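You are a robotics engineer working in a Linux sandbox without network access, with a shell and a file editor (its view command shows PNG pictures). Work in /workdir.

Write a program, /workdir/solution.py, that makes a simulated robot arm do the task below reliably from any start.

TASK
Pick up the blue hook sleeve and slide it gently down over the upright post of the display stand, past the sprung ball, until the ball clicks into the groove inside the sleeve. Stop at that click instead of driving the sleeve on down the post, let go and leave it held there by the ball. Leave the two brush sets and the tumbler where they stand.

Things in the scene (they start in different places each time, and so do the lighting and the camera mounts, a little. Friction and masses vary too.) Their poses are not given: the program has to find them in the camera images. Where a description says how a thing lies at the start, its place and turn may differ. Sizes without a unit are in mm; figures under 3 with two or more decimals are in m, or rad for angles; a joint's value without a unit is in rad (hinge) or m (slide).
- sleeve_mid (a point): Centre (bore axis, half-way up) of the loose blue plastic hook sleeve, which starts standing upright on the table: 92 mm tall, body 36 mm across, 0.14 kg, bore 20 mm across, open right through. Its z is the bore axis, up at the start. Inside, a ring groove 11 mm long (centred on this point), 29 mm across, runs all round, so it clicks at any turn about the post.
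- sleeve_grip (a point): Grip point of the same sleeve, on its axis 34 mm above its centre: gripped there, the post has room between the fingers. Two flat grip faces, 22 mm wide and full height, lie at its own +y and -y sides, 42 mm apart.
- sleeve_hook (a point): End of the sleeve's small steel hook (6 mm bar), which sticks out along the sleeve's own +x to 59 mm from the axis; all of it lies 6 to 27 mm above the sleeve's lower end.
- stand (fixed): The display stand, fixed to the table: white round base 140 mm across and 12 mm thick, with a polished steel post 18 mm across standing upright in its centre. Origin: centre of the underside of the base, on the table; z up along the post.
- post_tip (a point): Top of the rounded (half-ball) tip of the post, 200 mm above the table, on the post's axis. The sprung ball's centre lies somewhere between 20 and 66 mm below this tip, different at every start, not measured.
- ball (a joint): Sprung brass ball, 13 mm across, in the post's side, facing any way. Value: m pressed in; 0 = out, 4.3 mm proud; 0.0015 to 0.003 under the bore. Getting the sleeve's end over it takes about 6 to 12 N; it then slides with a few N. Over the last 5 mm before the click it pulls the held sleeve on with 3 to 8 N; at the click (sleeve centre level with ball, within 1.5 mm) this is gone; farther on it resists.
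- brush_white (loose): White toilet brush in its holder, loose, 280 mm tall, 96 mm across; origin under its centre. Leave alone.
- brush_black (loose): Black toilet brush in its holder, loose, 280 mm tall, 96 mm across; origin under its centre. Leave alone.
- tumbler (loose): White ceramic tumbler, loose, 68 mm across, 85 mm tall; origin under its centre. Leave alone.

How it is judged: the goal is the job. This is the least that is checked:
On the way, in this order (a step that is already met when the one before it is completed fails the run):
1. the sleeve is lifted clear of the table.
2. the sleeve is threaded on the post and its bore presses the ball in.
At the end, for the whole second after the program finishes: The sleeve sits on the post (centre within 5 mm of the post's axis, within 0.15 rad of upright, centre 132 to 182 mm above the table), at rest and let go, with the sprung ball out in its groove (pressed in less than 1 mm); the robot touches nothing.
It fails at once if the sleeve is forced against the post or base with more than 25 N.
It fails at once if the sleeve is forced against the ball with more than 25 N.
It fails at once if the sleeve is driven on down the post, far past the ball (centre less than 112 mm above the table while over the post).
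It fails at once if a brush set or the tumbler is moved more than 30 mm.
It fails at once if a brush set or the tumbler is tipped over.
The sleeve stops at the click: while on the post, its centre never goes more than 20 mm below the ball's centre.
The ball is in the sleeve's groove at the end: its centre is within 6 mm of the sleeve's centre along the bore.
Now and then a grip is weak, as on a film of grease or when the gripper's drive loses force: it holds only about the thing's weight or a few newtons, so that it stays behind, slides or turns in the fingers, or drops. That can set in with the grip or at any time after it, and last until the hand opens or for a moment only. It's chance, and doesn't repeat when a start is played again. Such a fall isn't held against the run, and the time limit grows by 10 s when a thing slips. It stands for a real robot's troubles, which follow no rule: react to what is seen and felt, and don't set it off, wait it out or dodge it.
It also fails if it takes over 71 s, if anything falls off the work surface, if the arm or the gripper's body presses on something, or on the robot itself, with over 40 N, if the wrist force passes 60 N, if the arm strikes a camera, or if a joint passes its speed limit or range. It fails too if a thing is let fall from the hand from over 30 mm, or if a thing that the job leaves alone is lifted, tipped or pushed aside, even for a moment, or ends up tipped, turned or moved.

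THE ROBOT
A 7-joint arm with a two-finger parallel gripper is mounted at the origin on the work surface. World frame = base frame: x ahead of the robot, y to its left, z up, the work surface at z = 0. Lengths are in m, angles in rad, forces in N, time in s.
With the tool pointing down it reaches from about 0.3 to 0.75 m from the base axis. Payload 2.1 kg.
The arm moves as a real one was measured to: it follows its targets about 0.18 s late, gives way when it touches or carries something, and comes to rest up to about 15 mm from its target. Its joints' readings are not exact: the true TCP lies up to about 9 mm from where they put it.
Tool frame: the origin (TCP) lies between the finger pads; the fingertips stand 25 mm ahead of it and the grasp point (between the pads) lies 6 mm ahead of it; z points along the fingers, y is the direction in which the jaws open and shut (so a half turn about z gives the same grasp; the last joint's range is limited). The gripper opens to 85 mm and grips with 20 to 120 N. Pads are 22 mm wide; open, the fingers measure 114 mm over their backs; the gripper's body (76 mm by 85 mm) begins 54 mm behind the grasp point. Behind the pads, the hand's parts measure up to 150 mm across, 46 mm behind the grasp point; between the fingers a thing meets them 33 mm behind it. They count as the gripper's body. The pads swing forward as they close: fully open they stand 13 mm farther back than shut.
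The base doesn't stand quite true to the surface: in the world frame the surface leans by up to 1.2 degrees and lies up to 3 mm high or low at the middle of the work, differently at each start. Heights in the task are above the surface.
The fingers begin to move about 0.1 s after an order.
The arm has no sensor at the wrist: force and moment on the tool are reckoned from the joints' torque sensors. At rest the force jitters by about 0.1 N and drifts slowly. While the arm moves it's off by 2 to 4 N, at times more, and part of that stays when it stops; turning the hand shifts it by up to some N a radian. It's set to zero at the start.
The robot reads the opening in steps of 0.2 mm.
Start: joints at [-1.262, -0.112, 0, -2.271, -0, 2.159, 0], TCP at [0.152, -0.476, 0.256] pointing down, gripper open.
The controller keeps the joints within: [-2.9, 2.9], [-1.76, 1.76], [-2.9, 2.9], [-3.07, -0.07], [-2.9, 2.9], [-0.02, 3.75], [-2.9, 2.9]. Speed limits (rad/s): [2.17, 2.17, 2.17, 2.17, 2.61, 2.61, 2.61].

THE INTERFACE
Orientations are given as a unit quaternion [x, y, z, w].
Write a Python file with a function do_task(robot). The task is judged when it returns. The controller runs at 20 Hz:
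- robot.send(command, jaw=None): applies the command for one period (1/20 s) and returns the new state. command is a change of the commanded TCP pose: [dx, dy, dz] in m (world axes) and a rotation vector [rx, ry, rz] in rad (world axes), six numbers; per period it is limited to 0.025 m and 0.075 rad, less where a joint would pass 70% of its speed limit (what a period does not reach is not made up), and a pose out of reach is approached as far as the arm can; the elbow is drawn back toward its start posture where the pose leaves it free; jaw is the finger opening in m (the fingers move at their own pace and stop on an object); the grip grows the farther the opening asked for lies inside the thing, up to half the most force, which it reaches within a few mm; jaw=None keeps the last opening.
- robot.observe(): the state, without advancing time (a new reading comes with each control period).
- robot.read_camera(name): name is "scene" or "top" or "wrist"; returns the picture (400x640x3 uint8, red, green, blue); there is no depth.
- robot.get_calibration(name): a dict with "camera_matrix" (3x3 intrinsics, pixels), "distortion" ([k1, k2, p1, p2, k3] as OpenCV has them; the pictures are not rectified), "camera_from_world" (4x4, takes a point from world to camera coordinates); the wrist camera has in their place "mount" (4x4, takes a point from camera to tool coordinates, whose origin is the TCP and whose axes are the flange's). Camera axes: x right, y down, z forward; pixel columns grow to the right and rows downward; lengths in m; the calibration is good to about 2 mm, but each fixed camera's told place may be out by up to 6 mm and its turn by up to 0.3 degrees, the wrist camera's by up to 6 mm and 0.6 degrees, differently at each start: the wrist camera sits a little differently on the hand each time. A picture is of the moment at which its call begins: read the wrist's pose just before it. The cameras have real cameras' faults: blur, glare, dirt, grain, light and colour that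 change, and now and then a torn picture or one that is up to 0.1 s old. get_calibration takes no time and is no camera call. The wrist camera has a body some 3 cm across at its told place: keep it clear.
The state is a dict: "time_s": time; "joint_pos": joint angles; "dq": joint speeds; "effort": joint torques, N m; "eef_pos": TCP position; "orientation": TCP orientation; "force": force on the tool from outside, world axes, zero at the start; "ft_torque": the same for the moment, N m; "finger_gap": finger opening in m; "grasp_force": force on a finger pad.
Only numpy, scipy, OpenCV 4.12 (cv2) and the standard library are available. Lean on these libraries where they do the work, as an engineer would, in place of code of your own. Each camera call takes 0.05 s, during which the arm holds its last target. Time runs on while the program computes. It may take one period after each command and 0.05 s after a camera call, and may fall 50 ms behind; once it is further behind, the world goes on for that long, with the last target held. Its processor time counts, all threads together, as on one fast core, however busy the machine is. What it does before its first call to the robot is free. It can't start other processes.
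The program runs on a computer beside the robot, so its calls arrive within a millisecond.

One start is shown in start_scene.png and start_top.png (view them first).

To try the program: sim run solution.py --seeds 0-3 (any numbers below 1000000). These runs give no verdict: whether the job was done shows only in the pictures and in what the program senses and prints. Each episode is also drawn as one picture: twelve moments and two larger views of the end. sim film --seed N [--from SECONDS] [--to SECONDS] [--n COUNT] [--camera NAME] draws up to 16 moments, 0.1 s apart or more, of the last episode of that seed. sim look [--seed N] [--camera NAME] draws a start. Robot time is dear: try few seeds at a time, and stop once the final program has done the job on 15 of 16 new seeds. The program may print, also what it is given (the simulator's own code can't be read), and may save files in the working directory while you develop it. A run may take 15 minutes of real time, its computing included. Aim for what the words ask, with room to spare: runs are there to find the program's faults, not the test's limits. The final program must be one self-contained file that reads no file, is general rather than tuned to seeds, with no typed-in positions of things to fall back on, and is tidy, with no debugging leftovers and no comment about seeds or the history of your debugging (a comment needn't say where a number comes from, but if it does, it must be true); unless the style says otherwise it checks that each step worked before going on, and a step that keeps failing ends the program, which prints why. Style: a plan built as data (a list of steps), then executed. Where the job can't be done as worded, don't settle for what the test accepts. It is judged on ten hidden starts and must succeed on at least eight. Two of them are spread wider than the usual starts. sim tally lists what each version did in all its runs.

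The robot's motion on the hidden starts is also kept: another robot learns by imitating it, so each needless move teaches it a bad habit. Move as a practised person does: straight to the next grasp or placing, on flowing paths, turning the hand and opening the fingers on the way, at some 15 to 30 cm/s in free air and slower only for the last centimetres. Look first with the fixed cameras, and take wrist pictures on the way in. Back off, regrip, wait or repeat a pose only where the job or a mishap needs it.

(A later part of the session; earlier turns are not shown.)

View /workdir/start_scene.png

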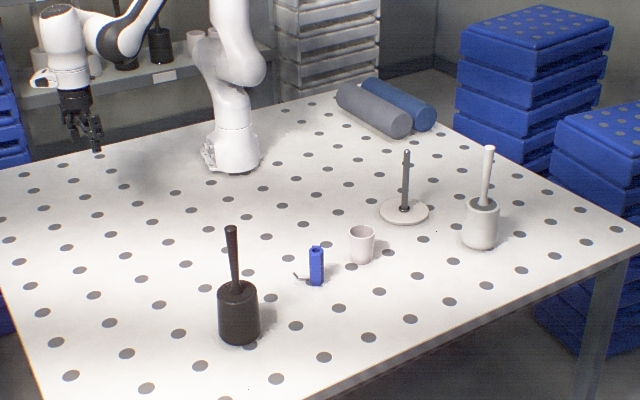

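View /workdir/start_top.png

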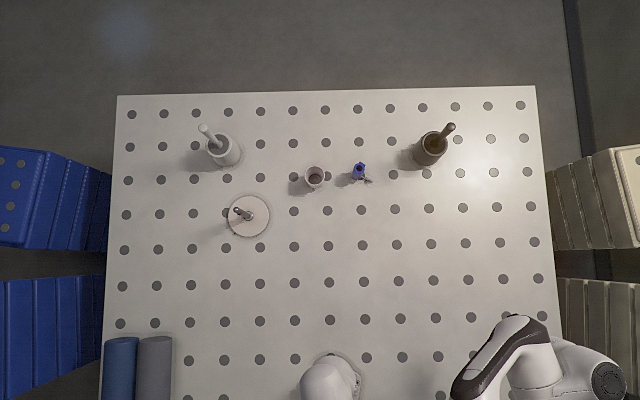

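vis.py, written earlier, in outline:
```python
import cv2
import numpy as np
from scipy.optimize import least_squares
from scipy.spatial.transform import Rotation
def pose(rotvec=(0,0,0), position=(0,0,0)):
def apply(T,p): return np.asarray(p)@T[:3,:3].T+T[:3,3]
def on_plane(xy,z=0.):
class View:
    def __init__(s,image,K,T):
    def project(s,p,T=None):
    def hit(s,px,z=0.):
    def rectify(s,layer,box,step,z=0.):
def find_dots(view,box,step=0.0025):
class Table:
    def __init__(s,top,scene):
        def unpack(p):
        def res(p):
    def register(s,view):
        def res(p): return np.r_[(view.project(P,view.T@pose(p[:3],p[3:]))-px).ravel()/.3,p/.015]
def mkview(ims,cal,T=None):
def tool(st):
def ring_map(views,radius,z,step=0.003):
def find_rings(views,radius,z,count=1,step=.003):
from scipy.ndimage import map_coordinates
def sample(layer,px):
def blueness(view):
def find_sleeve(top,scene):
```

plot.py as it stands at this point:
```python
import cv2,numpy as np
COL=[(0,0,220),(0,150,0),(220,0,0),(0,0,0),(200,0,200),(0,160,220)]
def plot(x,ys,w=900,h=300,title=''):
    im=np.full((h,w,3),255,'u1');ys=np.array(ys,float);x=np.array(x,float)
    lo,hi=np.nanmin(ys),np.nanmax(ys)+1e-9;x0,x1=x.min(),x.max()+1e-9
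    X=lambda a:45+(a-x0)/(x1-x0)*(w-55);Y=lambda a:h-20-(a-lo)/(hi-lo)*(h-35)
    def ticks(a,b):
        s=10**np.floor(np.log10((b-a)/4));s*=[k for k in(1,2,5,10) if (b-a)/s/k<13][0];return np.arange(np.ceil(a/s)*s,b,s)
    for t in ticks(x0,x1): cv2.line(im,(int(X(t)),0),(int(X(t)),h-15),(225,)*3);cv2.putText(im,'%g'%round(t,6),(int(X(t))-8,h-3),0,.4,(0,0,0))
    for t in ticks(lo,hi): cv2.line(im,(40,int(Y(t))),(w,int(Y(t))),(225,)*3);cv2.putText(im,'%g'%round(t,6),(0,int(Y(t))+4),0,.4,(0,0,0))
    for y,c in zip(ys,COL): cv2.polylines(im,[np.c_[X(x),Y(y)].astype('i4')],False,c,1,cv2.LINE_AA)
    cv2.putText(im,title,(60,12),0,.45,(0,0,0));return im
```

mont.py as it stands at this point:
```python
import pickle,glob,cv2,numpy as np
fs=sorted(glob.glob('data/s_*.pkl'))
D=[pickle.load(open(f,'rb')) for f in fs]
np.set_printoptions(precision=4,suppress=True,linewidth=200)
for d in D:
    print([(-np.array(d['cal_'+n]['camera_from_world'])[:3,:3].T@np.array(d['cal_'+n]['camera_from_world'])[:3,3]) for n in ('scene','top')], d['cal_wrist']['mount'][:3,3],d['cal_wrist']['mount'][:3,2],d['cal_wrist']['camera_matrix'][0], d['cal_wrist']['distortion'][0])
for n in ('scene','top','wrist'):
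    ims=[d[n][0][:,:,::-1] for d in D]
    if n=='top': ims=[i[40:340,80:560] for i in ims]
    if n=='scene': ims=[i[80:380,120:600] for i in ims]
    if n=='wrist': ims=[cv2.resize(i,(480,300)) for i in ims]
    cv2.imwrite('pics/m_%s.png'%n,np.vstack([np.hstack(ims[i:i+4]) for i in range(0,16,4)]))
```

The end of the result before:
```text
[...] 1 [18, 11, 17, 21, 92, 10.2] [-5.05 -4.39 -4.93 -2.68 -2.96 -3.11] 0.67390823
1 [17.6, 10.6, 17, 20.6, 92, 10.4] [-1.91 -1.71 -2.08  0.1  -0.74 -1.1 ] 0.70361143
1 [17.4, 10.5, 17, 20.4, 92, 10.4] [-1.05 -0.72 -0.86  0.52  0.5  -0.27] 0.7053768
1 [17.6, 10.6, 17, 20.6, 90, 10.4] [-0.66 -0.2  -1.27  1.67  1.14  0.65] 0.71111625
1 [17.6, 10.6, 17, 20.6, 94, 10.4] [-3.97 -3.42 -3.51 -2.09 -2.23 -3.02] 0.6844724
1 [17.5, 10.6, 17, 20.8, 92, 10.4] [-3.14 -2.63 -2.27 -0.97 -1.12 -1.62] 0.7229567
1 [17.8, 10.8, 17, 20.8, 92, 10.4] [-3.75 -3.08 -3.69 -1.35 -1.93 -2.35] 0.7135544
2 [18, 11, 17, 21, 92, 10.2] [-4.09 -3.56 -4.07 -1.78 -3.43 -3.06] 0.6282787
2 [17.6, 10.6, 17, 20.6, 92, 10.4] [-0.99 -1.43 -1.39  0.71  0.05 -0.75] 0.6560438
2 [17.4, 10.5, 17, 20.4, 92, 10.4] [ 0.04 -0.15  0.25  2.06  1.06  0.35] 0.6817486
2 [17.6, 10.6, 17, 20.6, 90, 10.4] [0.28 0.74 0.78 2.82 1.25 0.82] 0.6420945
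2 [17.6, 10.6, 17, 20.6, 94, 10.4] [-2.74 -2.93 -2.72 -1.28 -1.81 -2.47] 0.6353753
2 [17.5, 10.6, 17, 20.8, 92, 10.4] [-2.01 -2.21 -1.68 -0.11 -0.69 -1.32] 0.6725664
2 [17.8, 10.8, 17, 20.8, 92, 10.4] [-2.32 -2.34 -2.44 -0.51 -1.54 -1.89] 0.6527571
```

```bash
cd /workdir; cat > t12.py <<'E'
import pickle,glob
from vis import *
from plot import plot
from scipy import signal
np.set_printoptions(precision=3,suppress=True,linewidth=200)
E=[pickle.load(open(f,'rb')) for f in sorted(glob.glob('data/e_*.pkl'))]
ims=[]
for e in E:
    L=[l for l in e['log'] if l[0]!='insert'];t=np.array([s['time_s'] for _,_,s in L]);c=np.array([T[:3,3] for _,T,_ in L]);p=np.array([s['eef_pos'] for _,_,s in L])
    tt=np.arange(t[0],t[-1],.01);ch=c[np.clip(np.searchsorted(t-.05,tt+1e-6)-1,0,None)]
    for ax in range(3):
        def sim(x):
            y=signal.lsim(([1],[1/x[1]**2,2*x[2]/x[1],1]),ch[:,ax]-ch[0,ax],tt-tt[0])[1]+ch[0,ax]
            return np.interp(t-x[0],tt,y)
        f=least_squares(lambda x:np.diff(sim(x)-p[:,ax])*1e3,[.05,15,1],bounds=([0,1,.1],[.3,100,5]));print(ax,f.x,f.fun.std())
    m=(t>13)&(t<17.2)
    ims.append(np.vstack([plot(t[m],[(c[m,a]-c[m,a][-1]).clip(-.02,.02)*1e3,(p[m,a]-c[m,a][-1]).clip(-.02,.02)*1e3],640,260) for a in range(3)]))
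cv2.imwrite('pics/a.png',np.hstack(ims))
E
python t12.py
```

View /workdir/pics/a.png

```text
0 [ 0.066 10.252  0.643] 0.4755936463997373
1 [ 0.092 10.318  0.656] 0.2802127016856873
2 [0.105 8.668 0.488] 0.3699007084046036
0 [ 0.074 10.702  0.667] 0.6448709912695472
1 [0.088 9.759 0.588] 0.36188290884398455
2 [0.103 8.574 0.493] 0.43170031134900816
0 [ 0.058 10.647  0.817] 0.6825004925336198
1 [0.084 9.171 0.507] 0.369100105573185
2 [0.103 8.55  0.472] 0.38273638826424305
```

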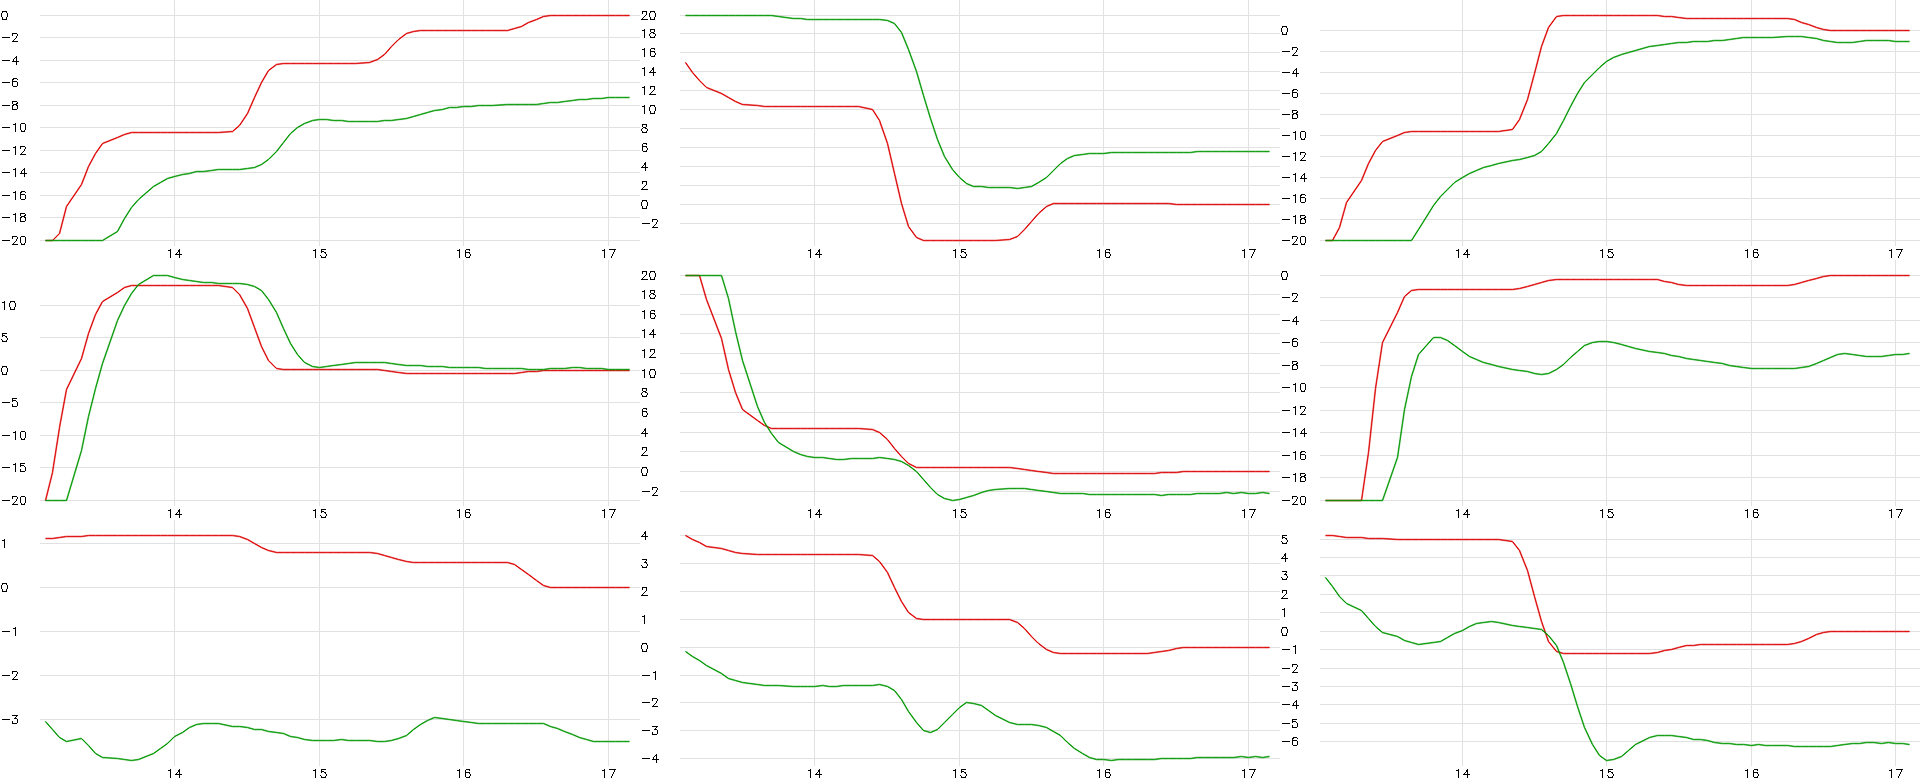

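```bash
cd /workdir; cat > solution.py <<'E'
"""Slide the blue hook sleeve onto the stand's post and leave it clicked on the sprung ball.

All poses are 4x4 matrices in the table's frame (z = 0 on the surface). The lattice of dots on the
table is measured at the start and ties the three cameras and the arm's readings to that frame.
The sleeve's own frame has its origin on the bore axis at the lower end.
"""
import itertools
from collections import Counter, deque, namedtuple

import cv2
import numpy as np
from numpy.linalg import inv, norm
from scipy.interpolate import BPoly
from scipy.ndimage import map_coordinates
from scipy.optimize import least_squares
from scipy.spatial.transform import Rotation

cv2.setNumThreads(1)

PERIOD = 0.05
ARM_LAG = 0.18
WORK_AREA = (0.2, 0.9, -0.6, 0.6)       # x and y spans searched for things
DOT_RADIUS = 0.017

SLEEVE_HEIGHT = 0.092
GRIP_HEIGHT = 0.086                     # TCP above the sleeve's lower end
POST_HEIGHT = 0.200
BALL_DEPTHS = (0.020, 0.066)            # range of the ball's centre below the post's tip
BALL_LEAD = 0.005                       # the sleeve's end meets the ball this far above its centre
CLICK_TRAVEL = BALL_LEAD + SLEEVE_HEIGHT / 2

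JAW_OPEN, JAW_SHUT = 0.068, 0.028
CRUISE, ACCELERATION, TURN_RATE = 0.27, 0.6, 0.9
SLIDE_SPEED, CLICK_SPEED = 0.030, 0.016
WRIST_RANGE = 2.5                       # use no more of the last joint's range than this
UP = np.array([0.0, 0.0, 1.0])


# ---------------------------------------------------------------- geometry

def pose(turn=(0, 0, 0), position=(0, 0, 0)):
    T = np.eye(4)
    T[:3, :3] = cv2.Rodrigues(np.asarray(turn, float))[0]
    T[:3, 3] = position
    return T


def apply(T, points):
    return np.asarray(points) @ T[:3, :3].T + T[:3, 3]


def at_height(xy, z=0.0):
    xy = np.asarray(xy, float)
    return np.concatenate([xy, np.full(xy.shape[:-1] + (1,), z)], axis=-1)


def difference(A, B):
    """Shift and rotation vector, in the outer frame's axes, that take pose B to pose A."""
    turn = Rotation.from_matrix(A[:3, :3] @ B[:3, :3].T).as_rotvec()
    return np.r_[A[:3, 3] - B[:3, 3], turn]


def moved(T, change):
    """The pose that differs from T by `change`."""
    result = pose(change[3:]) @ T
    result[:3, 3] = T[:3, 3] + change[:3]
    return result


def raised(T, height):
    return pose(position=height * UP) @ T


def median_pose(poses):
    return moved(poses[-1], np.median([difference(T, poses[-1]) for T in poses], axis=0))


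def heading(T):
    return np.arctan2(T[1, 0], T[0, 0])


def upright(xy, yaw=0.0, z=0.0):
    return pose(yaw * UP, at_height(xy, z))


def wrap(angle):
    return (angle + np.pi) % (2 * np.pi) - np.pi


def smoothstep(share):
    share = np.clip(share, 0, 1)
    return share * share * (3 - 2 * share)


def disc(radius, z, corners=24):
    angles = np.linspace(0, 2 * np.pi, corners, endpoint=False)
    return at_height(radius * np.c_[np.cos(angles), np.sin(angles)], z)


def box(*spans):
    return np.array(list(itertools.product(*spans)), float)


# Convex parts as the cameras show them: outlines lie about half a millimetre inside the true size.
SLEEVE_PARTS = [np.vstack([disc(0.0175, 0.0005), disc(0.0175, 0.0915)])] + [
    box((-0.0105, 0.0105), (side * 0.017, side * 0.0206), (0.0005, 0.0915)) for side in (1, -1)]
BORE_MOUTH = disc(0.0104, 0.0915)
HOOK_BAR = np.linspace((0.024, 0, 0.009), (0.046, 0, 0.009), 8)
HOOK_TIP = np.linspace((0.049, 0, 0.012), (0.056, 0, 0.024), 4)
BASE_RIM = disc(0.070, 0.012, 48)
POST_SHAFT = np.vstack([disc(0.009, 0.02), disc(0.009, 0.191), disc(0.0064, 0.1974)])
OPEN_PADS = [box((-0.0102, 0.0102), (side * 0.04275, side * 0.05025), (-0.028, 0.0095))
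             for side in (1, -1)]

# Balls (x, y, z, radius) that cover the hand in the tool frame and the sleeve in its own.
HAND_BALLS = np.array([(0, 0.040, 0.008, 0.015), (0, -0.040, 0.008, 0.015),
                       (0, 0.050, -0.040, 0.025), (0, -0.050, -0.040, 0.025),
                       (0, 0, -0.090, 0.050), (-0.072, 0, -0.119, 0.028), (0, 0, -0.180, 0.075)])
SLEEVE_BALLS = np.array([(0, 0, 0.018, 0.024), (0, 0, 0.060, 0.024), (0.048, 0, 0.016, 0.014)])

# The two ways to hold the sleeve from above by its flat faces: hand poses in the sleeve's frame.
TOP_GRASPS = [pose(yaw * UP, GRIP_HEIGHT * UP) @ pose((np.pi, 0, 0)) for yaw in (0, np.pi)]


# ---------------------------------------------------------------- pictures

class View:
    """An undistorted picture, with the camera's pose T."""

    def __init__(self, image, calibration, T):
        self.K, self.T = np.array(calibration["camera_matrix"]), T
        if np.any(calibration["distortion"]):
            image = cv2.undistort(image, self.K, np.array(calibration["distortion"]))
        self.image = image
        levels = np.arange(256, dtype=np.float32)
        self.gray = cv2.LUT(cv2.cvtColor(image, cv2.COLOR_RGB2GRAY), np.log(levels + 4))
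        white = np.percentile(image[64:280:8, 120:520:8].reshape(-1, 3), 60, axis=0) + 1
        curve = ((levels[:, None] / white + 0.02) ** 0.7).astype(np.float32)
        self.tone = cv2.GaussianBlur(cv2.LUT(image, curve[None]), (5, 5), 0.7)

    def project(self, points, T=None):
        T = self.T if T is None else T
        rays = (np.asarray(points) - T[:3, 3]) @ T[:3, :3] @ self.K.T
        return rays[..., :2] / np.maximum(rays[..., 2:], 1e-3)

    def rectify(self, layer, area, step, z=0.0):
        """A layer of the picture laid on the level plane at z; columns run along x, rows along y."""
        x0, x1, y0, y1 = area
        plane = np.array([[step, 0, x0], [0, step, y0], [0, 0, z], [0, 0, 1]])
        size = (round((x1 - x0) / step), round((y1 - y0) / step))
        return cv2.warpPerspective(layer, self.K @ inv(self.T)[:3] @ plane, size,
                                   flags=cv2.INTER_LINEAR | cv2.WARP_INVERSE_MAP)

    def blueness(self):
        """How much bluer each pixel is than its surroundings."""
        small = cv2.medianBlur(cv2.resize(self.image, (80, 50), interpolation=cv2.INTER_AREA), 13)
        white = cv2.resize(small.astype(np.float32), self.image.shape[1::-1]) + 1
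        red, green, blue = cv2.split(self.image / white)
        return (blue - np.maximum(green, (red + green) / 2)) / (blue + 0.15)


def find_dots(view, area, step=0.0025):
    """Where the view puts the centres of the table's dots."""
    flat = view.rectify(view.gray, area, step)
    half = int(1.5 * DOT_RADIUS / step)
    radii = np.hypot(*np.mgrid[-half:half + 1, -half:half + 1])
    template = np.clip((radii - DOT_RADIUS / step) / 1.5 + 0.5, 0, 1).astype(np.float32)
    match = cv2.matchTemplate(flat, template, cv2.TM_CCOEFF_NORMED)
    match[cv2.erode(flat, np.ones(template.shape, np.uint8))[half:-half, half:-half] < 1] = 0
    peaks = (match > 0.9) & (match == cv2.dilate(match, np.ones((9, 9), np.uint8)))
    row, col = np.argwhere(peaks[1:-1, 1:-1]).T + 1
    across = col + vertex(match[row, col - 1], match[row, col], match[row, col + 1])
    down = row + vertex(match[row - 1, col], match[row, col], match[row + 1, col])
    return (np.c_[across, down] + half) * step + (area[0], area[2])


def vertex(before, peak, after):
    """Offset, in samples, of the top of the parabola through three samples."""
    return np.clip((after - before) / np.maximum(2 * (2 * peak - before - after), 1e-6), -0.5, 0.5)


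class Table:
    """The lattice of dots and the surface's lean. Fitting them corrects the fixed views' poses."""

    def __init__(self, views):
        dots = [find_dots(view, (0.05, 0.95, -0.7, 0.7)) for view in views]
        if min(map(len, dots)) < 12:
            raise Mishap("the table's dots cannot be made out", LOOK_AGAIN)
        gaps = dots[0][:, None] - dots[0][None]
        pitch = np.median(np.sort(norm(gaps, axis=2), axis=1)[:, 1])
        gaps = gaps[norm(gaps, axis=2) < 1.25 * pitch]
        basis = np.array([np.median(gaps[gaps[:, axis] > 0.7 * pitch], axis=0) for axis in (0, 1)])
        origin = dots[0][norm(dots[0] - dots[0].mean(axis=0), axis=1).argmin()]
        cells = [np.round((found - origin) @ inv(basis)) for found in dots]
        pixels = [view.project(at_height(found)) for view, found in zip(views, dots)]
        middle = pose(position=at_height(origin))
        spread = np.r_[0.012, 0.012, 0.003, np.full(6 * len(views), 0.003)]

        def unpack(p):
            lean = middle @ pose((p[5], p[6], 0), p[7] * UP) @ inv(middle)
            cameras = [inv(lean) @ view.T @ pose(error[:3], error[3:])
                       for view, error in zip(views, p[8:].reshape(-1, 6))]
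            return p[:2], np.diag(p[2:4]) @ pose(p[4] * UP)[:2, :2].T, lean, cameras

        def residuals(p):
            origin, basis, _, cameras = unpack(p)
            misses = [view.project(at_height(origin + cell @ basis), T) - seen
                      for view, cell, seen, T in zip(views, cells, pixels, cameras)]
            return np.r_[np.concatenate(misses).ravel() / 0.2, p[5:] / spread]

        start = np.r_[origin, np.diag(basis), np.zeros(1 + len(spread))]
        fit = least_squares(residuals, start, loss="soft_l1", x_scale=0.003, ftol=1e-4, max_nfev=20)
        self.origin, self.basis, self.lean, cameras = unpack(fit.x)
        for view, T in zip(views, cameras):
            view.T = T

    def locate(self, view):
        """A wrist view's pose from the dots in it, and their number; None if too few agree."""
        x, y = view.T[:2, 3]
        reach = min(0.42, 1.3 * view.T[2, 3])
        dots = find_dots(view, (x - reach, x + reach, y - reach, y + reach))
        pixels = view.project(at_height(dots))
        points = at_height(self.origin + np.round((dots - self.origin) @ inv(self.basis)) @ self.basis)
        guess = inv(view.T)
        while len(points) >= 7:
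            turn, shift = cv2.solvePnPRefineLM(points, pixels, view.K, None,
                                               cv2.Rodrigues(guess[:3, :3])[0], guess[:3, 3:].copy())
            T = inv(pose(turn, shift.ravel()))
            misses = norm(view.project(points, T) - pixels, axis=1)
            if misses.max() < np.clip(3 * np.median(misses), 0.3, 1.0):
                return T, len(points)
            points, pixels = (np.delete(a, misses.argmax(), axis=0) for a in (points, pixels))
        return None


def ring_map(views, radius, z, step):
    """For each place in the work area, how well the views show a level ring around it."""
    half = int(radius / step) + 3
    y, x = np.mgrid[-half:half + 1, -half:half + 1]
    ring = np.exp(-((np.hypot(x, y) - radius / step) / 0.7) ** 2 / 2)
    ring /= ring.sum()
    doubled = 2 * np.arctan2(y, x)
    score = 0
    for view in views:
        flat = view.rectify(view.gray, WORK_AREA, step, z)
        gx, gy = cv2.Sobel(flat, -1, 1, 0, scale=1 / 8), cv2.Sobel(flat, -1, 0, 1, scale=1 / 8)
        power = gx * gx + gy * gy
        power += 4 * np.median(power[::4, ::4]) + 1e-4
        score += cv2.filter2D((gx * gx - gy * gy) / power, -1, ring * np.cos(doubled))
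        score += cv2.filter2D(2 * gx * gy / power, -1, ring * np.sin(doubled))
    return score / len(views)


def find_round_things(views, step=0.003):
    """Places of the stand, the brush sets and the tumbler by their rims, the clearest first."""
    maps = {"stand": ring_map(views, 0.070, 0.012, step),
            "brush": ring_map(views, 0.037, 0.115, step),
            "tumbler": ring_map(views, 0.033, 0.085, step)}
    wanted, found = ["stand", "brush", "brush", "tumbler"], []
    while wanted:
        kind = max(wanted, key=lambda name: maps[name].max())
        wanted.remove(kind)
        _, score, _, cell = cv2.minMaxLoc(maps[kind])
        found.append((kind, np.array(cell) * step + WORK_AREA[::2], score))
        for layer in maps.values():
            cv2.circle(layer, cell, int(0.08 / step), 0, -1)
    return found


def find_blue(views, heights, step=0.003):
    """The place in the work area that looks bluest from all the views at the given heights."""
    score = 1
    for view in views:
        blue = view.blueness()
        layer = np.mean([view.rectify(blue, WORK_AREA, step, z) for z in heights], axis=0)
        score = score * (np.maximum(cv2.blur(layer, (9, 9)), 0) + 0.02)
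    return np.array(cv2.minMaxLoc(score)[3]) * step + WORK_AREA[::2]


def hook_score(views, T):
    """How clearly the views show the thin hook of a sleeve at pose T."""
    score = 0
    for view in views:
        ridges = []
        for bar in (HOOK_BAR, HOOK_TIP):
            pixels = view.project(apply(T, bar))
            along = pixels[-1] - pixels[0]
            width = max(2.2, 0.005 * view.K[0, 0] / norm(T[:3, 3] - view.T[:3, 3]))
            aside = width * along[::-1] * (1, -1) / (norm(along) + 1e-9)
            mid, left, right = (map_coordinates(view.gray, (pixels + k * aside).T[::-1], order=1)
                                for k in (0, 1, -1))
            ridges.append(np.maximum(np.minimum(left, right) - mid, mid - np.maximum(left, right)))
        score += np.clip(np.concatenate(ridges), -0.03, 0.3).mean()
    return score


# ---------------------------------------------------------------- fitting outlines

def outline(view, T, parts, spacing):
    """Points on the silhouette of a union of convex parts, and their outward normals in the view."""
    hulls = []
    for part in parts:
        pixels = view.project(apply(T, part))
        order = cv2.convexHull(pixels.astype(np.float32), returnPoints=False).ravel()
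        sides = np.roll(pixels[order], -1, axis=0) - pixels[order]
        lengths = norm(sides, axis=1) + 1e-9
        hulls.append((part[order], pixels[order], sides[:, ::-1] * (1, -1) / lengths[:, None], lengths))
    points, normals = [], []
    for index, (corners, _, normal, lengths) in enumerate(hulls):
        ends = np.cumsum(lengths)
        along = np.arange(spacing / 2, ends[-1], spacing)
        side = np.searchsorted(ends, along)
        left = ((ends[side] - along) / lengths[side])[:, None]
        samples = corners[side] * left + np.roll(corners, -1, axis=0)[side] * (1 - left)
        just_outside = view.project(apply(T, samples)) + 0.5 * normal[side]
        free = np.ones(len(samples), bool)
        for _, pixels, other, _ in hulls[:index] + hulls[index + 1:]:
            free &= (just_outside @ other.T - (pixels * other).sum(axis=1)).max(axis=1) > 0
        points.append(samples[free])
        normals.append(normal[side][free])
    return np.vstack(points), np.vstack(normals)


def blue_inside(rise):
    return 0.6 * np.maximum(rise[..., 0], 0) + np.maximum(rise[..., 0] - rise[..., 2], 0)


def dark_inside(rise):
    return np.maximum(rise.mean(axis=-1), 0)


def bright_inside(rise):
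    return np.maximum(-rise.mean(axis=-1), 0)


def any_contrast(rise):
    return np.abs(rise.mean(axis=-1))


def sleeve_edges(view, T):
    spacing = max(1.2, 0.002 * view.K[0, 0] / norm(T[:3, 3] - view.T[:3, 3]))
    edges = [(*outline(view, T, SLEEVE_PARTS, spacing), blue_inside)]
    if apply(inv(T), view.T[:3, 3])[2] > SLEEVE_HEIGHT + 0.03:
        edges.append((*outline(view, T, [BORE_MOUTH], spacing), dark_inside))
    return edges


def stand_edges(view, T):
    return [(*outline(view, T, [BASE_RIM], 2), bright_inside),
            (*outline(view, T, [POST_SHAFT], 2), any_contrast)]


def base_edges(view, T):
    return [(*outline(view, T, [BASE_RIM], 2), bright_inside)]


def pad_edges(view, T):
    points, normals = outline(view, T, OPEN_PADS, 1.5)
    against_table = points[:, 2] > np.where(points[:, 0] > 0, -0.010, 0.002)
    return [(points[against_table], normals[against_table], dark_inside)]


def search_edges(view, pixels, normals, contrast, reach):
    """Along each normal, the offset of the likeliest edge, and a weight for its clearness."""
    offsets = np.arange(-reach - 0.5, reach + 0.75, 0.5)
    grid = (pixels[:, None] + normals[:, None] * offsets[:, None]).astype(np.float32)
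    colours = cv2.remap(view.tone, grid, None, cv2.INTER_LINEAR, borderMode=cv2.BORDER_REPLICATE)
    offsets, strength = offsets[1:-1], contrast(colours[:, 2:] - colours[:, :-2])
    best = (strength * np.exp(-(offsets / reach) ** 2 / 2)).argmax(axis=1).clip(1, len(offsets) - 2)
    before, peak, after = (strength[np.arange(len(best)), best + k] for k in (-1, 0, 1))
    weights = peak ** 2 / (peak ** 2 + 0.04 ** 2) * (peak >= np.maximum(before, after))
    return offsets[best] + 0.5 * vertex(before, peak, after), weights


Fit = namedtuple("Fit", "pose support")


def fit_outline(views, model, start, spread, reaches):
    """Move a model from `start` onto the edges in the views.

    `spread` is the doubt in the start (three turns, three shifts, in the model's frame), `reaches`
    the search range in pixels of each pass. The support is the share of the outline that was found.
    """
    T, spread, total = start, np.asarray(spread, float), np.zeros(6)
    nudges = np.array([pose(e[:3], e[3:]) for e in 1e-3 * np.diag(spread)])
    for reach in reaches:
        slopes, offsets, weights = [], [], []
        for view in views:
            for points, normals, contrast in model(view, T):
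                if len(points):
                    pixels = view.project(apply(T, points))
                    shifts = view.project([apply(nudged, points) for nudged in T @ nudges]) - pixels
                    slopes.append((shifts * normals).sum(axis=2).T / 1e-3)
                    offset, weight = search_edges(view, pixels, normals, contrast, reach)
                    offsets.append(offset)
                    weights.append(weight)
        if not slopes:
            return Fit(start, 0.0)
        slopes, offsets, weights = map(np.concatenate, (slopes, offsets, weights))
        step = np.zeros(6)
        for scale in np.geomspace(reach, max(0.5, reach / 6), 5):
            robust = weights / (1 + ((offsets - slopes @ step) / scale) ** 2) ** 2
            step = np.linalg.solve((slopes.T * robust) @ slopes + np.eye(6),
                                   slopes.T @ (robust * offsets) - total)
        total += step
        T = start @ pose(*np.split(total * spread, 2))
    return Fit(T, np.mean(weights * (np.abs(offsets - slopes @ step) < 0.8)))


def best_fit(views, model, starts, spread, reaches):
    fits = (fit_outline(views, model, start, spread, reaches) for start in starts)
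    return max(fits, key=lambda fit: fit.support)


def fit_standing_sleeve(views, xy):
    """The sleeve upright near xy: its place from its outline, its turn from its hook as well."""
    rough = fit_outline(views, sleeve_edges, upright(xy), (0, 0, 0, 0.02, 0.02, 0), (6, 3))
    fit = best_fit(views, sleeve_edges, [rough.pose @ pose(k * np.pi / 4 * UP) for k in range(4)],
                   (0, 0, 0.4, 0.01, 0.01, 0), (2, 1.5))
    turns = [upright(fit.pose[:2, 3], yaw) for yaw in np.radians(np.arange(0, 360, 4))]
    hooked = max(turns, key=lambda T: hook_score(views, T))
    return fit_outline(views, sleeve_edges, hooked, (0, 0, 0.03, 0.005, 0.005, 0), (2, 1.5))


# ---------------------------------------------------------------- the arm

class Arm:
    """Steers the true hand: readings are corrected by the wrist camera, sag by an integral trim."""

    def __init__(self, robot, table):
        self.robot, self.table = robot, table
        self.calibration = robot.get_calibration("wrist")
        self.mount = np.array(self.calibration["mount"])
        self.correction = np.zeros(6)                   # true hand pose less the one read
        self.doubt = np.diag([0.008] * 3 + [0.02] * 3) ** 2
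        self.readings = deque(maxlen=3)
        self.forces = deque(maxlen=16)
        self.update(robot.observe())
        self.focus = np.zeros(3)                        # the point of the hand that is kept on course
        self.calibrate_mount()
        self.restart()

    def update(self, state):
        self.state, self.time = state, state["time_s"]
        turn = Rotation.from_quat(state["orientation"]).as_rotvec()
        self.readings.append(inv(self.table.lean) @ pose(turn, state["eef_pos"]))
        self.forces.append(np.array(state["force"]))

    @property
    def hand(self):
        return moved(self.readings[-1], self.correction)

    def restart(self):
        """Take the hand's present pose as the target, without moving it."""
        self.target = self.sent = self.hand
        self.trim = np.zeros(6)
        self.targets = deque([(self.time, self.target)], maxlen=8)

    def calibrate_mount(self):
        """Find how the wrist camera sits from the open pads in its picture."""
        view = View(self.robot.read_camera("wrist"), self.calibration, self.mount)
        fit = fit_outline([view], pad_edges, np.eye(4), [0.005] * 3 + [0.004] * 3, (14, 8, 4, 2, 2))
        if fit.support > 0.4:
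            self.mount = inv(fit.pose) @ self.mount
        self.last_located = self.readings[-1]
        self.locate(view)

    def look(self):
        """A wrist view, which also renews the correction of the readings."""
        self.update(self.robot.observe())
        return self.locate(View(self.robot.read_camera("wrist"), self.calibration, None))

    def locate(self, view):
        view.T = self.hand @ self.mount
        located = self.table.locate(view)
        if located is None:
            return view
        view.T, dots = located
        way = difference(self.readings[-1], self.last_located)
        self.last_located = self.readings[-1]
        drift = norm(way[:3]) + 0.15 * norm(way[3:])
        self.doubt += np.diag(np.repeat([2e-4 + 0.02 * drift, 5e-4 + 0.05 * drift], 3) ** 2)
        # A picture may be stale, so it says little along the way the hand has just come.
        recent = difference(self.readings[-1], self.readings[0])
        noise = np.diag(np.repeat([0.008 / dots, 0.03 / dots], 3) ** 2) + 0.2 * np.outer(recent, recent)
        surprise = difference(view.T @ inv(self.mount), self.readings[-1]) - self.correction
        excess = max(1.0, surprise @ np.linalg.solve(self.doubt + noise, surprise) / 12)
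        gain = self.doubt @ inv(self.doubt + excess * noise)
        self.correction = self.correction + gain @ surprise
        self.doubt = (np.eye(6) - gain) @ self.doubt
        return view

    def error(self, wanted):
        """What the hand lacks of a wanted pose, taken at the focus."""
        focus = pose(position=self.focus)
        return difference(wanted @ focus, self.hand @ focus)

    def lag(self):
        """What the hand lacks of where it should be by now."""
        times, targets = zip(*self.targets)
        place = np.interp(self.time - ARM_LAG, times, np.arange(len(times)))
        before, after = targets[int(place)], targets[int(np.ceil(place))]
        return self.error(moved(before, place % 1 * difference(after, before)))

    def steer(self, target, jaw=None, trimming=1.0):
        """One control period toward a target. Where `trimming` is 0 the arm gives way to contact."""
        elapsed = np.clip(self.time - self.targets[-1][0], 0, PERIOD) + PERIOD
        self.trim += 2.4 * elapsed * np.asarray(trimming) * self.lag().clip(-0.015, 0.015)
        focus = pose(position=self.focus)
        change = difference(moved(target @ focus, self.trim) @ inv(focus), self.sent)
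        change /= max(1.0, norm(change[:3]) / 0.025, norm(change[3:]) / 0.075)
        self.target, self.sent = target, moved(self.sent, change)
        self.update(self.robot.send((change.reshape(2, 3) @ self.table.lean[:3, :3].T).ravel(), jaw))
        self.targets.append((self.time, target))

    def refocus(self, point):
        """Change the focus, leaving the commanded pose as it is."""
        self.focus = np.array(point)
        focus = pose(position=self.focus)
        self.trim = difference(self.sent @ focus, self.target @ focus)

    def bumped(self):
        return norm(self.forces[-1] - np.median(self.forces, axis=0)) > 12

    def wrist_angle(self, T):
        """About where the last joint would stand with the hand pointing down at T."""
        return wrap(np.arctan2(T[1, 3], T[0, 3]) - heading(T))


class Route:
    """A flowing path between two hand poses: a curve, then a straight drop of height `drop`.

    The curve leaves upward by `rise` and comes in from `dive` above; the turn is made on the curve.
    """

    def __init__(self, start, goal, rise, dive, drop, wrist_turn=None):
        self.start, self.goal, self.drop = start, goal, drop
        first, last = start[:3, 3], goal[:3, 3] + drop * UP
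        knots = np.array([first, first + rise * UP, last + dive * UP, last])
        self.points = np.vstack([BPoly(knots[:, None], [0, 1])(np.linspace(0, 1, 80)),
                                 np.linspace(last, goal[:3, 3], 21)[1:]])
        self.steps = norm(np.diff(self.points, axis=0), axis=1) + 1e-6
        self.along = np.r_[0, np.cumsum(self.steps)]
        self.shares = smoothstep(self.along / self.along[79])
        self.turn = difference(goal, start)[3:]
        self.length = self.along[-1]

    def cover(self, balls):
        """Centres and radii, along the route, of balls that move with the hand."""
        turns = Rotation.from_rotvec(np.outer(self.shares, self.turn)).as_matrix() @ self.start[:3, :3]
        return self.points[:, None] + balls[:, :3] @ turns.transpose(0, 2, 1), balls[:, 3]

    def schedule(self, end_speed):
        """Time the route: cruise in free air, ease through bends and slow on the last centimetres."""
        tangents = np.diff(self.points, axis=0) / self.steps[:, None]
        bends = np.r_[0, norm(np.diff(tangents, axis=0), axis=1) / self.steps[1:], 0] + 1e-6
        turning = np.gradient(self.shares, self.along) * norm(self.turn) + 1e-6
        speeds = np.minimum.reduce([np.sqrt(ACCELERATION / bends).clip(0.04, CRUISE), TURN_RATE / turning,
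                                    0.03 + 2.2 * (self.length - self.along)])
        speeds[0], speeds[-1] = 0, end_speed
        reachable = speeds ** 2 + 2 * ACCELERATION * np.abs(self.along[:, None] - self.along)
        speeds = np.sqrt(reachable.min(axis=1))
        self.times = np.r_[0, np.cumsum(2 * self.steps / (speeds[1:] + speeds[:-1]))]
        return self.times[-1]

    def at(self, time, goal_change):
        """The pose at a time; a late change of the goal is worked in along the way."""
        point = [np.interp(time, self.times, axis) for axis in self.points.T]
        share = np.interp(time, self.times, self.shares)
        planned = moved(self.start, np.r_[point - self.start[:3, 3], share * self.turn])
        return moved(planned, share * goal_change)


def crowding(route, balls, columns):
    """A penalty for passing close to upright columns, given as rows of (x, y, radius, height)."""
    centres, radii = route.cover(balls)
    aside = norm(centres[:, :, None, :2] - columns[:, :2], axis=3) - columns[:, 2]
    above = centres[:, :, None, 2] - columns[:, 3]
    gaps = np.hypot(np.maximum(aside, 0), np.maximum(above, 0)) - radii[:, None]
    return 400 * (np.maximum(0.035 - gaps.min(axis=(0, 1)), 0) ** 2).sum()


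# ---------------------------------------------------------------- the job

class Mishap(Exception):
    """A step went wrong; `remedy` is the plan to go on with."""

    def __init__(self, reason, remedy):
        super().__init__(reason)
        self.remedy = remedy


class Job:
    """What is known of the scene, and the steps that act on it."""

    def __init__(self, robot):
        self.robot = robot
        self.arm = self.cameras = None
        self.stand = None           # the post's place
        self.columns = None         # things to keep clear of; the post comes last
        self.sleeve = None          # the sleeve's pose while it is not held
        self.held = None            # the sleeve's pose in the hand
        self.grasp = None           # the wanted hand pose in the sleeve's frame
        self.yaw = 0.0              # the sleeve's turn on the post
        self.ball_met = None        # depth at which the sleeve's end met the ball
        self.sightings = deque(maxlen=3)
        self.stand_sightings = deque(maxlen=7)
        self.good_support = 0.0
        self.looks = 0

    # ---- sensing

    def fixed_views(self):
        views = []
        for name in ("top", "scene"):
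            a, b, c = (self.robot.read_camera(name) for _ in range(3))
            median = np.maximum(np.minimum(a, b), np.minimum(np.maximum(a, b), c))
            calibration = self.robot.get_calibration(name)
            T = self.cameras[name] if self.cameras else inv(calibration["camera_from_world"])
            views.append(View(median, calibration, T))
        return views

    def watch_sleeve(self):
        """Refine the pose of the waiting sleeve from a wrist view, trying one other turn as well."""
        view = self.arm.look()
        column, row = view.project(apply(self.sleeve, SLEEVE_HEIGHT * UP))
        if not (40 < column < 600 and 30 < row < (290 if abs(column - 320) < 45 else 225)):
            return
        self.looks += 1
        other = self.sleeve @ pose((0.4, -0.4, 0.8, -0.8, 1.2, -1.2, 1.6)[self.looks % 7] * UP)
        fit = best_fit([view], sleeve_edges, [self.sleeve, other],
                       (0, 0, 0.3, 0.004, 0.004, 0.002), (4, 2.5, 2))
        if fit.support > 0.3:
            self.sightings.append(upright(fit.pose[:2, 3], heading(fit.pose), self.sleeve[2, 3]))
            self.sleeve = median_pose(self.sightings)

    def watch_held(self):
        """Measure how the sleeve sits in the hand and, near the stand, where that is."""
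        view = self.arm.look()
        hand = view.T @ inv(self.arm.mount)
        spread = (0.02, 0.08, 0.03, 0.006, 0.002, 0.004)
        last = self.sightings[-1] if self.sightings else self.held
        fit = fit_outline([view], sleeve_edges, hand @ last, spread, (5, 2.5, 2))
        if fit.support < 0.7 * self.good_support:
            slips = [pose(position=(0, 0, z)) for z in (-0.008, 0.008)]
            slips += [pose((0, pitch, 0)) for pitch in (-0.15, 0.15)]
            other = best_fit([view], sleeve_edges, [hand @ slip @ last for slip in slips], spread, (6, 3, 2))
            fit = max(fit, other, key=lambda f: f.support)
        if fit.support > 0.2:
            self.good_support += 0.4 * (fit.support - self.good_support)
            self.sightings.append(inv(hand) @ fit.pose)
            self.held = median_pose(self.sightings)
        if norm(hand[:2, 3] - self.stand) < 0.05 and self.depth() < 0:
            fit = fit_outline([view], base_edges, upright(self.stand), (0, 0, 0, 0.003, 0.003, 0), (3, 2))
            if fit.support > 0.2:
                self.stand_sightings.append(fit.pose[:2, 3])
                self.stand = np.median(self.stand_sightings, axis=0)

    def check_hold(self):
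        if self.arm.state["finger_gap"] < 0.034:
            raise Mishap("the sleeve has left the fingers", FIND_AGAIN)

    def depth(self):
        """How far the held sleeve's lower end is below the post's tip."""
        return POST_HEIGHT - (self.arm.hand @ self.held)[2, 3]

    def over_post(self, depth):
        """The hand pose that holds the sleeve on the post's axis at a depth."""
        return upright(self.stand, self.yaw, POST_HEIGHT - depth) @ inv(self.held)

    # ---- moving

    def travel(self, route, goal, watch, jaw=None, end_speed=0.0, check=None):
        """Follow a route toward the live `goal()`, calling `watch()` for a picture now and then."""
        arm = self.arm
        duration, clock, change = route.schedule(end_speed), 0.0, np.zeros(6)
        for tick in itertools.count(1):
            # A picture holds the target for a period: share that time between the steps around it.
            clock += PERIOD * (1.5 if tick % 3 < 2 and tick > 1 else 1.0)
            change += 0.3 * (difference(goal(), route.goal) - change)
            arm.steer(route.at(clock, change), jaw)
            if check:
                check()
            if arm.bumped():
                raise Mishap("the hand ran into something", BACK_OFF if self.held is not None else FIND_AGAIN)
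            if clock >= duration:
                return
            if tick % 3 == 0:
                watch()

    def ease_toward(self, goal, jaw=None):
        self.arm.steer(moved(self.arm.target, 0.4 * difference(goal, self.arm.target)), jaw)

    # ---- steps

    def survey(self):
        """Find everything with the fixed cameras."""
        views = self.fixed_views()
        table = Table(views)
        things = find_round_things(views)
        stand = next(place for kind, place, _ in things if kind == "stand")
        stand = fit_outline(views, stand_edges, upright(stand), (0, 0, 0, 0.004, 0.004, 0), (2, 1.5, 1.5))
        sleeve = fit_standing_sleeve(views, find_blue(views, (0.02, 0.046, 0.075)))
        if min(stand.support, sleeve.support) < 0.2:
            raise Mishap("the stand or the sleeve cannot be made out", LOOK_AGAIN)
        self.cameras = {"top": views[0].T, "scene": views[1].T}
        self.stand, self.sleeve = stand.pose[:2, 3], sleeve.pose
        self.stand_sightings.extend([self.stand] * 2)
        shapes = {"brush": [(0.050, 0.125), (0.018, 0.282)], "tumbler": [(0.036, 0.087)], "stand": []}
        self.columns = np.array([(*place, *shape) for kind, place, _ in things for shape in shapes[kind]]
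                                + [(*self.stand, 0.012, POST_HEIGHT)])
        self.arm = Arm(self.robot, table)

    def reach(self):
        """Bring the open fingers down around the sleeve's flat faces."""
        arm, options = self.arm, []
        arm.refocus((0, 0, 0))
        self.sightings.clear()
        far = norm(self.sleeve[:2, 3] - arm.target[:2, 3])
        for grasp, rise, dive in itertools.product(TOP_GRASPS, (0, 0.06, 0.14), (0.2, 0.35, 0.5)):
            goal = self.sleeve @ grasp
            route = Route(arm.target, goal, rise, dive * far, 0.05)
            strain = max(0.0, abs(arm.wrist_angle(goal)) - 1.6)
            cost = (route.length + 0.05 * norm(route.turn) + 0.1 * strain + 10 * (strain > WRIST_RANGE - 1.6)
                    + crowding(route, HAND_BALLS, self.columns))
            options.append((cost, route, grasp))
        _, route, self.grasp = min(options, key=lambda option: option[0])
        self.travel(route, lambda: self.sleeve @ self.grasp, self.watch_sleeve, JAW_OPEN)
        if not self.sightings:
            raise Mishap("the wrist camera does not see the sleeve", FIND_AGAIN)
        self.settle_on_grasp(JAW_OPEN)

    def settle_on_grasp(self, jaw):
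        for _ in range(40):
            goal = self.sleeve @ self.grasp
            error = self.arm.error(goal)
            if norm(error[:2]) < 0.002 and abs(error[2]) < 0.004 and norm(error[3:]) < 0.03:
                return
            self.ease_toward(goal, jaw)
        raise Mishap("the hand does not reach the grasp", FIND_AGAIN)

    def grip(self):
        """Close the fingers and check that they hold the sleeve firmly."""
        arm = self.arm
        for _ in range(14):
            arm.steer(arm.target, JAW_SHUT, trimming=arm.state["finger_gap"] > 0.05)
            if arm.state["grasp_force"] > 30:
                break
        self.held = inv(arm.hand) @ self.sleeve
        self.check_hold()
        if arm.state["grasp_force"] <= 30:
            raise Mishap("the grip is weak", REGRIP)
        self.sightings.clear()
        self.good_support = 0.0
        self.watch_held()
        arm.refocus(self.held[:3, 3])

    def carry(self):
        """Lift the sleeve and bring it, upright, to just above the post."""
        arm, options = self.arm, []
        balls = np.c_[apply(self.held, SLEEVE_BALLS[:, :3]), SLEEVE_BALLS[:, 3]]
        balls = np.vstack([HAND_BALLS, balls])
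        now = arm.target @ self.held
        climb = max(0.0, POST_HEIGHT - now[2, 3])
        for turn, rise, dive in itertools.product((0, 0.4, -0.4, 0.8, -0.8, 1.4, -1.4), (0.9, 1.3), (0.05, 0.1)):
            self.yaw = heading(now) + turn
            route = Route(arm.target, self.over_post(-0.012), rise * climb, dive, 0.02)
            descent = Route(route.goal, self.over_post(0.112), 0, 0, 0.05)
            cost = (route.length + 0.05 * abs(turn) + 10 * (abs(arm.wrist_angle(route.goal)) > WRIST_RANGE)
                    + crowding(route, balls, self.columns) + crowding(descent, balls, self.columns[:-1]))
            options.append((cost, route, self.yaw))
        _, route, self.yaw = min(options, key=lambda option: option[0])
        self.travel(route, lambda: self.over_post(-0.012), self.watch_held,
                    end_speed=SLIDE_SPEED, check=self.check_hold)

    def thread(self):
        """Lower the sleeve's mouth over the tip, holding back for as long as it is off the axis."""
        arm = self.arm
        aim, speed = POST_HEIGHT - (arm.target @ self.held)[2, 3], SLIDE_SPEED
        self.free_force = np.mean(list(arm.forces)[-4:], axis=0)[2]
        for tick in range(1, 120):
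            miss = norm(arm.error(self.over_post(self.depth()))[:2])
            allowed = 0.0015 + 0.15 * max(0.0, -aim - 0.003)
            wanted = SLIDE_SPEED * (1.0 if aim > 0 else np.clip((allowed - miss) / 0.0008 + 0.5, 0, 1))
            speed += 0.5 * (wanted - speed)
            aim += speed * PERIOD * (1.5 if tick % 3 < 2 else 1.0)
            goal = self.over_post(aim)
            change = difference(goal, arm.target) * (0.4, 0.4, 1, 0.4, 0.4, 0.4)
            free = self.depth() < -0.001
            arm.steer(moved(arm.target, change), trimming=free)
            self.check_hold()
            if free:
                self.free_force += 0.3 * (arm.forces[-1][2] - self.free_force)
            if arm.forces[-1][2] - self.free_force > 9 or aim - self.depth() > 0.022:
                raise Mishap("the sleeve's end is caught on the post's tip", BACK_OFF)
            if self.depth() > 0.007:
                return
            if tick % 3 == 0:
                self.watch_held()
        raise Mishap("the sleeve does not come into line with the post", BACK_OFF)

    def slide(self):
        """Slide over the ball and stop where the groove's far side holds the sleeve up."""
        arm = self.arm
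        target, speed, trace = arm.target, SLIDE_SPEED, []
        held, strongest = self.held, 0.0
        for tick in range(1, 300):
            target = raised(target, -speed * PERIOD * (1.5 if tick % 4 < 2 else 1.0))
            arm.steer(target, trimming=0)
            self.check_hold()
            depth = POST_HEIGHT - (arm.hand @ held)[2, 3]
            trace.append((arm.time, depth, -arm.lag()[2], arm.forces[-1][2]))
            times, depths, lags, forces = np.array(trace).T
            here = depths > depth - 0.002
            stall = lags[-1] - lags[here].min()
            if depth < BALL_DEPTHS[1] - BALL_LEAD + 0.003:
                if stall > max(0.003, strongest):
                    strongest, self.ball_met = stall, depth
            elif stall > 0.0035 and self.ball_met and depth > self.ball_met + CLICK_TRAVEL - 0.006:
                return
            elif stall > 0.008:
                return
            if self.ball_met and depth > self.ball_met + CLICK_TRAVEL - 0.016:
                speed += 0.3 * (CLICK_SPEED - speed)
            if forces[-1] - self.free_force > 18:
                raise Mishap("the sleeve is jammed on the post", BACK_OFF)
            if depth > BALL_DEPTHS[1] + SLEEVE_HEIGHT / 2 + 0.005:
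                break
            if tick % 4 == 0:
                self.watch_held()
        raise Mishap("no click was felt", [])

    def let_go(self):
        """Take the push off the sleeve, then open the fingers."""
        arm = self.arm
        self.sleeve = arm.hand @ self.held
        rest = raised(arm.target, arm.hand[2, 3] - arm.target[2, 3])
        for tick in range(20):
            target = moved(arm.target, 0.6 * difference(rest, arm.target))
            arm.steer(target, JAW_OPEN if tick >= 3 else None, trimming=0)
            if arm.state["finger_gap"] > 0.055:
                self.held = None
                return
        raise Mishap("the fingers do not open", FINISH)

    def withdraw(self):
        """Lift the hand clear and see that the sleeve stays where it clicked."""
        arm = self.arm
        goal = raised(arm.target, max(POST_HEIGHT, self.sleeve[2, 3] + SLEEVE_HEIGHT) + 0.05 - arm.target[2, 3])
        self.travel(Route(arm.target, goal, 0.02, -0.02, 0), lambda: goal, lambda: None)
        for _ in range(3):
            arm.steer(goal)
        fit = fit_outline([arm.look()], sleeve_edges, self.sleeve, (0.03, 0.03, 0.1, 0.003, 0.003, 0.01), (6, 3, 2))
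        print(f"sleeve left with its centre {1e3 * (fit.pose[2, 3] + SLEEVE_HEIGHT / 2):.0f} mm above the table",
              fit.support, 1e3*difference(fit.pose, self.sleeve))


# ---------------------------------------------------------------- the plan

Step = namedtuple("Step", "name action")

FINISH = [Step("let go", Job.let_go), Step("withdraw", Job.withdraw)]
SEAT = [Step("slide to the click", Job.slide)] + FINISH
PLACE = [Step("carry to the post", Job.carry), Step("thread on the post", Job.thread)] + SEAT
FETCH = [Step("reach for the sleeve", Job.reach), Step("grip", Job.grip)] + PLACE
PLAN = [Step("survey", Job.survey)] + FETCH

LOOK_AGAIN = PLAN
FIND_AGAIN = []
BACK_OFF = []
REGRIP = []
TRIES = 3


def do_task(robot):
    job, plan, failures = Job(robot), deque(PLAN), Counter()
    while plan:
        step = plan.popleft()
        try:
            step.action(job)
        except Mishap as mishap:
            failures[step.name] += 1
            print(f"{step.name}: {mishap}")
            if failures[step.name] >= TRIES or not mishap.remedy:
                print(f"giving up: '{step.name}' cannot be done")
                return
            plan = deque(mishap.remedy)
E
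cat > hook.py <<'E'

# ---- development logging
import pickle as _pk, time as _time, traceback as _tb
_orig=do_task
_LOG=dict(steps=[],pics=[],fits=[])
def _wrap():
    J={}
    oi=Job.__init__
    def init(s,r): oi(s,r);J['j']=s
    Job.__init__=init
    st=Arm.steer
    def steer(s,target,jaw=None,trimming=1.0):
        st(s,target,jaw,trimming);j=J['j']
        import sys
        f=sys._getframe(1);names=[]
        while f: names.append(f.f_code.co_name);f=f.f_back
        ph=names[names.index('do_task')-1]
        _LOG['steps'].append(dict(ph=ph,t=s.time,target=target,hand=s.hand,state=s.state,lag=s.lag(),trim=s.trim.copy(),corr=s.correction.copy(),held=j.held,sleeve=j.sleeve,stand=j.stand,sup=j.good_support))
    Arm.steer=steer
    lo=Arm.locate
    def locate(s,v):
        v=lo(s,v);_LOG['pics'].append(dict(t=s.time,im=v.image,T=v.T,mount=s.mount,hand=s.hand));return v
    Arm.locate=locate
    fv=Job.fixed_views
    def fixed(s):
        v=fv(s);_LOG.setdefault('fixed',[]).append(v);return v
    Job.fixed_views=fixed
    return J
def do_task(robot):
    J=_wrap()
    if '_tamper' in globals(): robot=_tamper(robot,J)
    try: _orig(robot)
    except BaseException: print(_tb.format_exc()[-600:])
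    finally:
        j=J['j'];_LOG['columns']=j.columns;_LOG['ball']=j.ball_met
        _LOG['fixed']=[[(v.image,v.K,v.T) for v in vs] for vs in _LOG['fixed']]
        _LOG['K']=j.arm.calibration
        name='r_%d'%(_time.time_ns()//1000000%10**9)
        ph=[];[ph.append((s['ph'],round(s['t'],2))) for s in _LOG['steps'] if not ph or ph[-1][0]!=s['ph']]
        print(name,' '.join('%s@%s'%p for p in ph),'ball',j.ball_met)
        _pk.dump(_LOG,open('/workdir/data/%s.pkl'%name,'wb'))
E
cat > t13.py <<'E'
import pickle,glob,time
from solution import *
np.set_printoptions(precision=3,suppress=True,linewidth=200)
class R:
    def __init__(s,d): s.d=d;s.k=0
    def read_camera(s,n): s.k+=1;return s.d[n][s.k%3]
    def get_calibration(s,n): return s.d['cal_'+n]
    def observe(s): return s.d['state']
for f in sorted(glob.glob('data/s_*.pkl')):
    j=Job(R(pickle.load(open(f,'rb'))));t=time.time();j.survey();t1=time.time();j.arm.look()
    print(j.sleeve[:2,3],'%4.0f'%np.degrees(heading(j.sleeve)),j.stand,j.columns[:-1,:2][j.columns[:-1,3]<.2].ravel(),j.arm.correction[:3],'%.2f %.3f'%(t1-t,time.time()-t1))
E
OMP_NUM_THREADS=1 python t13.py
```

```text
[0.565 0.118] -176 [ 0.522 -0.087] [ 0.698  0.372  0.719 -0.363  0.581  0.024] [0.007 0.002 0.001] 0.59 0.023
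[ 0.482 -0.075]   37 [0.591 0.194] [ 0.749  0.357  0.71  -0.336  0.605  0.033] [ 0.007  0.007 -0.003] 0.45 0.017
[0.456 0.346]    9 [ 0.418 -0.155] [ 0.656 -0.006  0.719 -0.309  0.713  0.381] [ 0.004  0.007 -0.007] 0.41 0.009
[ 0.619 -0.073]  -20 [0.47  0.207] [ 0.731 -0.393  0.572  0.018  0.707  0.351] [ 0.008  0.005 -0.002] 0.42 0.015
[0.567 0.247]  -68 [ 0.39  -0.212] [ 0.734 -0.351  0.614 -0.039  0.695  0.345] [ 0.002  0.001 -0.004] 0.40 0.011
[ 0.594 -0.126]  -76 [0.519 0.254] [ 0.644  0.024  0.731  0.309  0.728 -0.354] [ 0.005  0.001 -0.004] 0.44 0.015
[ 0.512 -0.262]  -24 [0.626 0.287] [ 0.77   0.36   0.686 -0.357  0.632  0.045] [ 0.005  0.004 -0.005] 0.46 0.012
[0.627 0.099]  -48 [ 0.463 -0.267] [ 0.611 -0.024  0.725 -0.345  0.734  0.336] [ 0.007  0.002 -0.003] 0.35 0.011
[ 0.617 -0.219]   31 [0.449 0.149] [ 0.743 -0.339  0.689  0.021  0.674  0.342] [ 0.007  0.002 -0.003] 0.37 0.010
[ 0.574 -0.215]  -48 [0.429 0.076] [ 0.671  0.324  0.701 -0.387  0.647  0.024] [0.002 0.001 0.001] 0.35 0.012
[ 0.489 -0.144]   68 [0.542 0.062] [ 0.695 -0.351  0.644 -0.042  0.74   0.348] [ 0.01   0.005 -0.006] 0.39 0.009
[0.639 0.145]  140 [ 0.494 -0.231] [ 0.644 -0.021  0.68   0.39   0.695 -0.336] [ 0.011  0.009 -0.002] 0.36 0.012
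[0.444 0.288]   40 [ 0.585 -0.282] [ 0.725 -0.39   0.695  0.339  0.617  0.024] [ 0.006  0.006 -0.007] 0.37 0.010
[0.486 0.253]  128 [ 0.667 -0.107] [ 0.698 -0.318  0.722  0.381  0.629  0.033] [ 0.002  0.008 -0.004] 0.37 0.013
[ 0.503 -0.128]  -96 [0.605 0.117] [ 0.698  0.318  0.686 -0.372  0.629 -0.036] [ 0.006  0.006 -0.002] 0.39 0.010
[0.594 0.272]  -16 [ 0.493 -0.232] [ 0.716 -0.354  0.587 -0.027  0.713  0.315] [ 0.007  0.006 -0.003] 0.35 0.011
```

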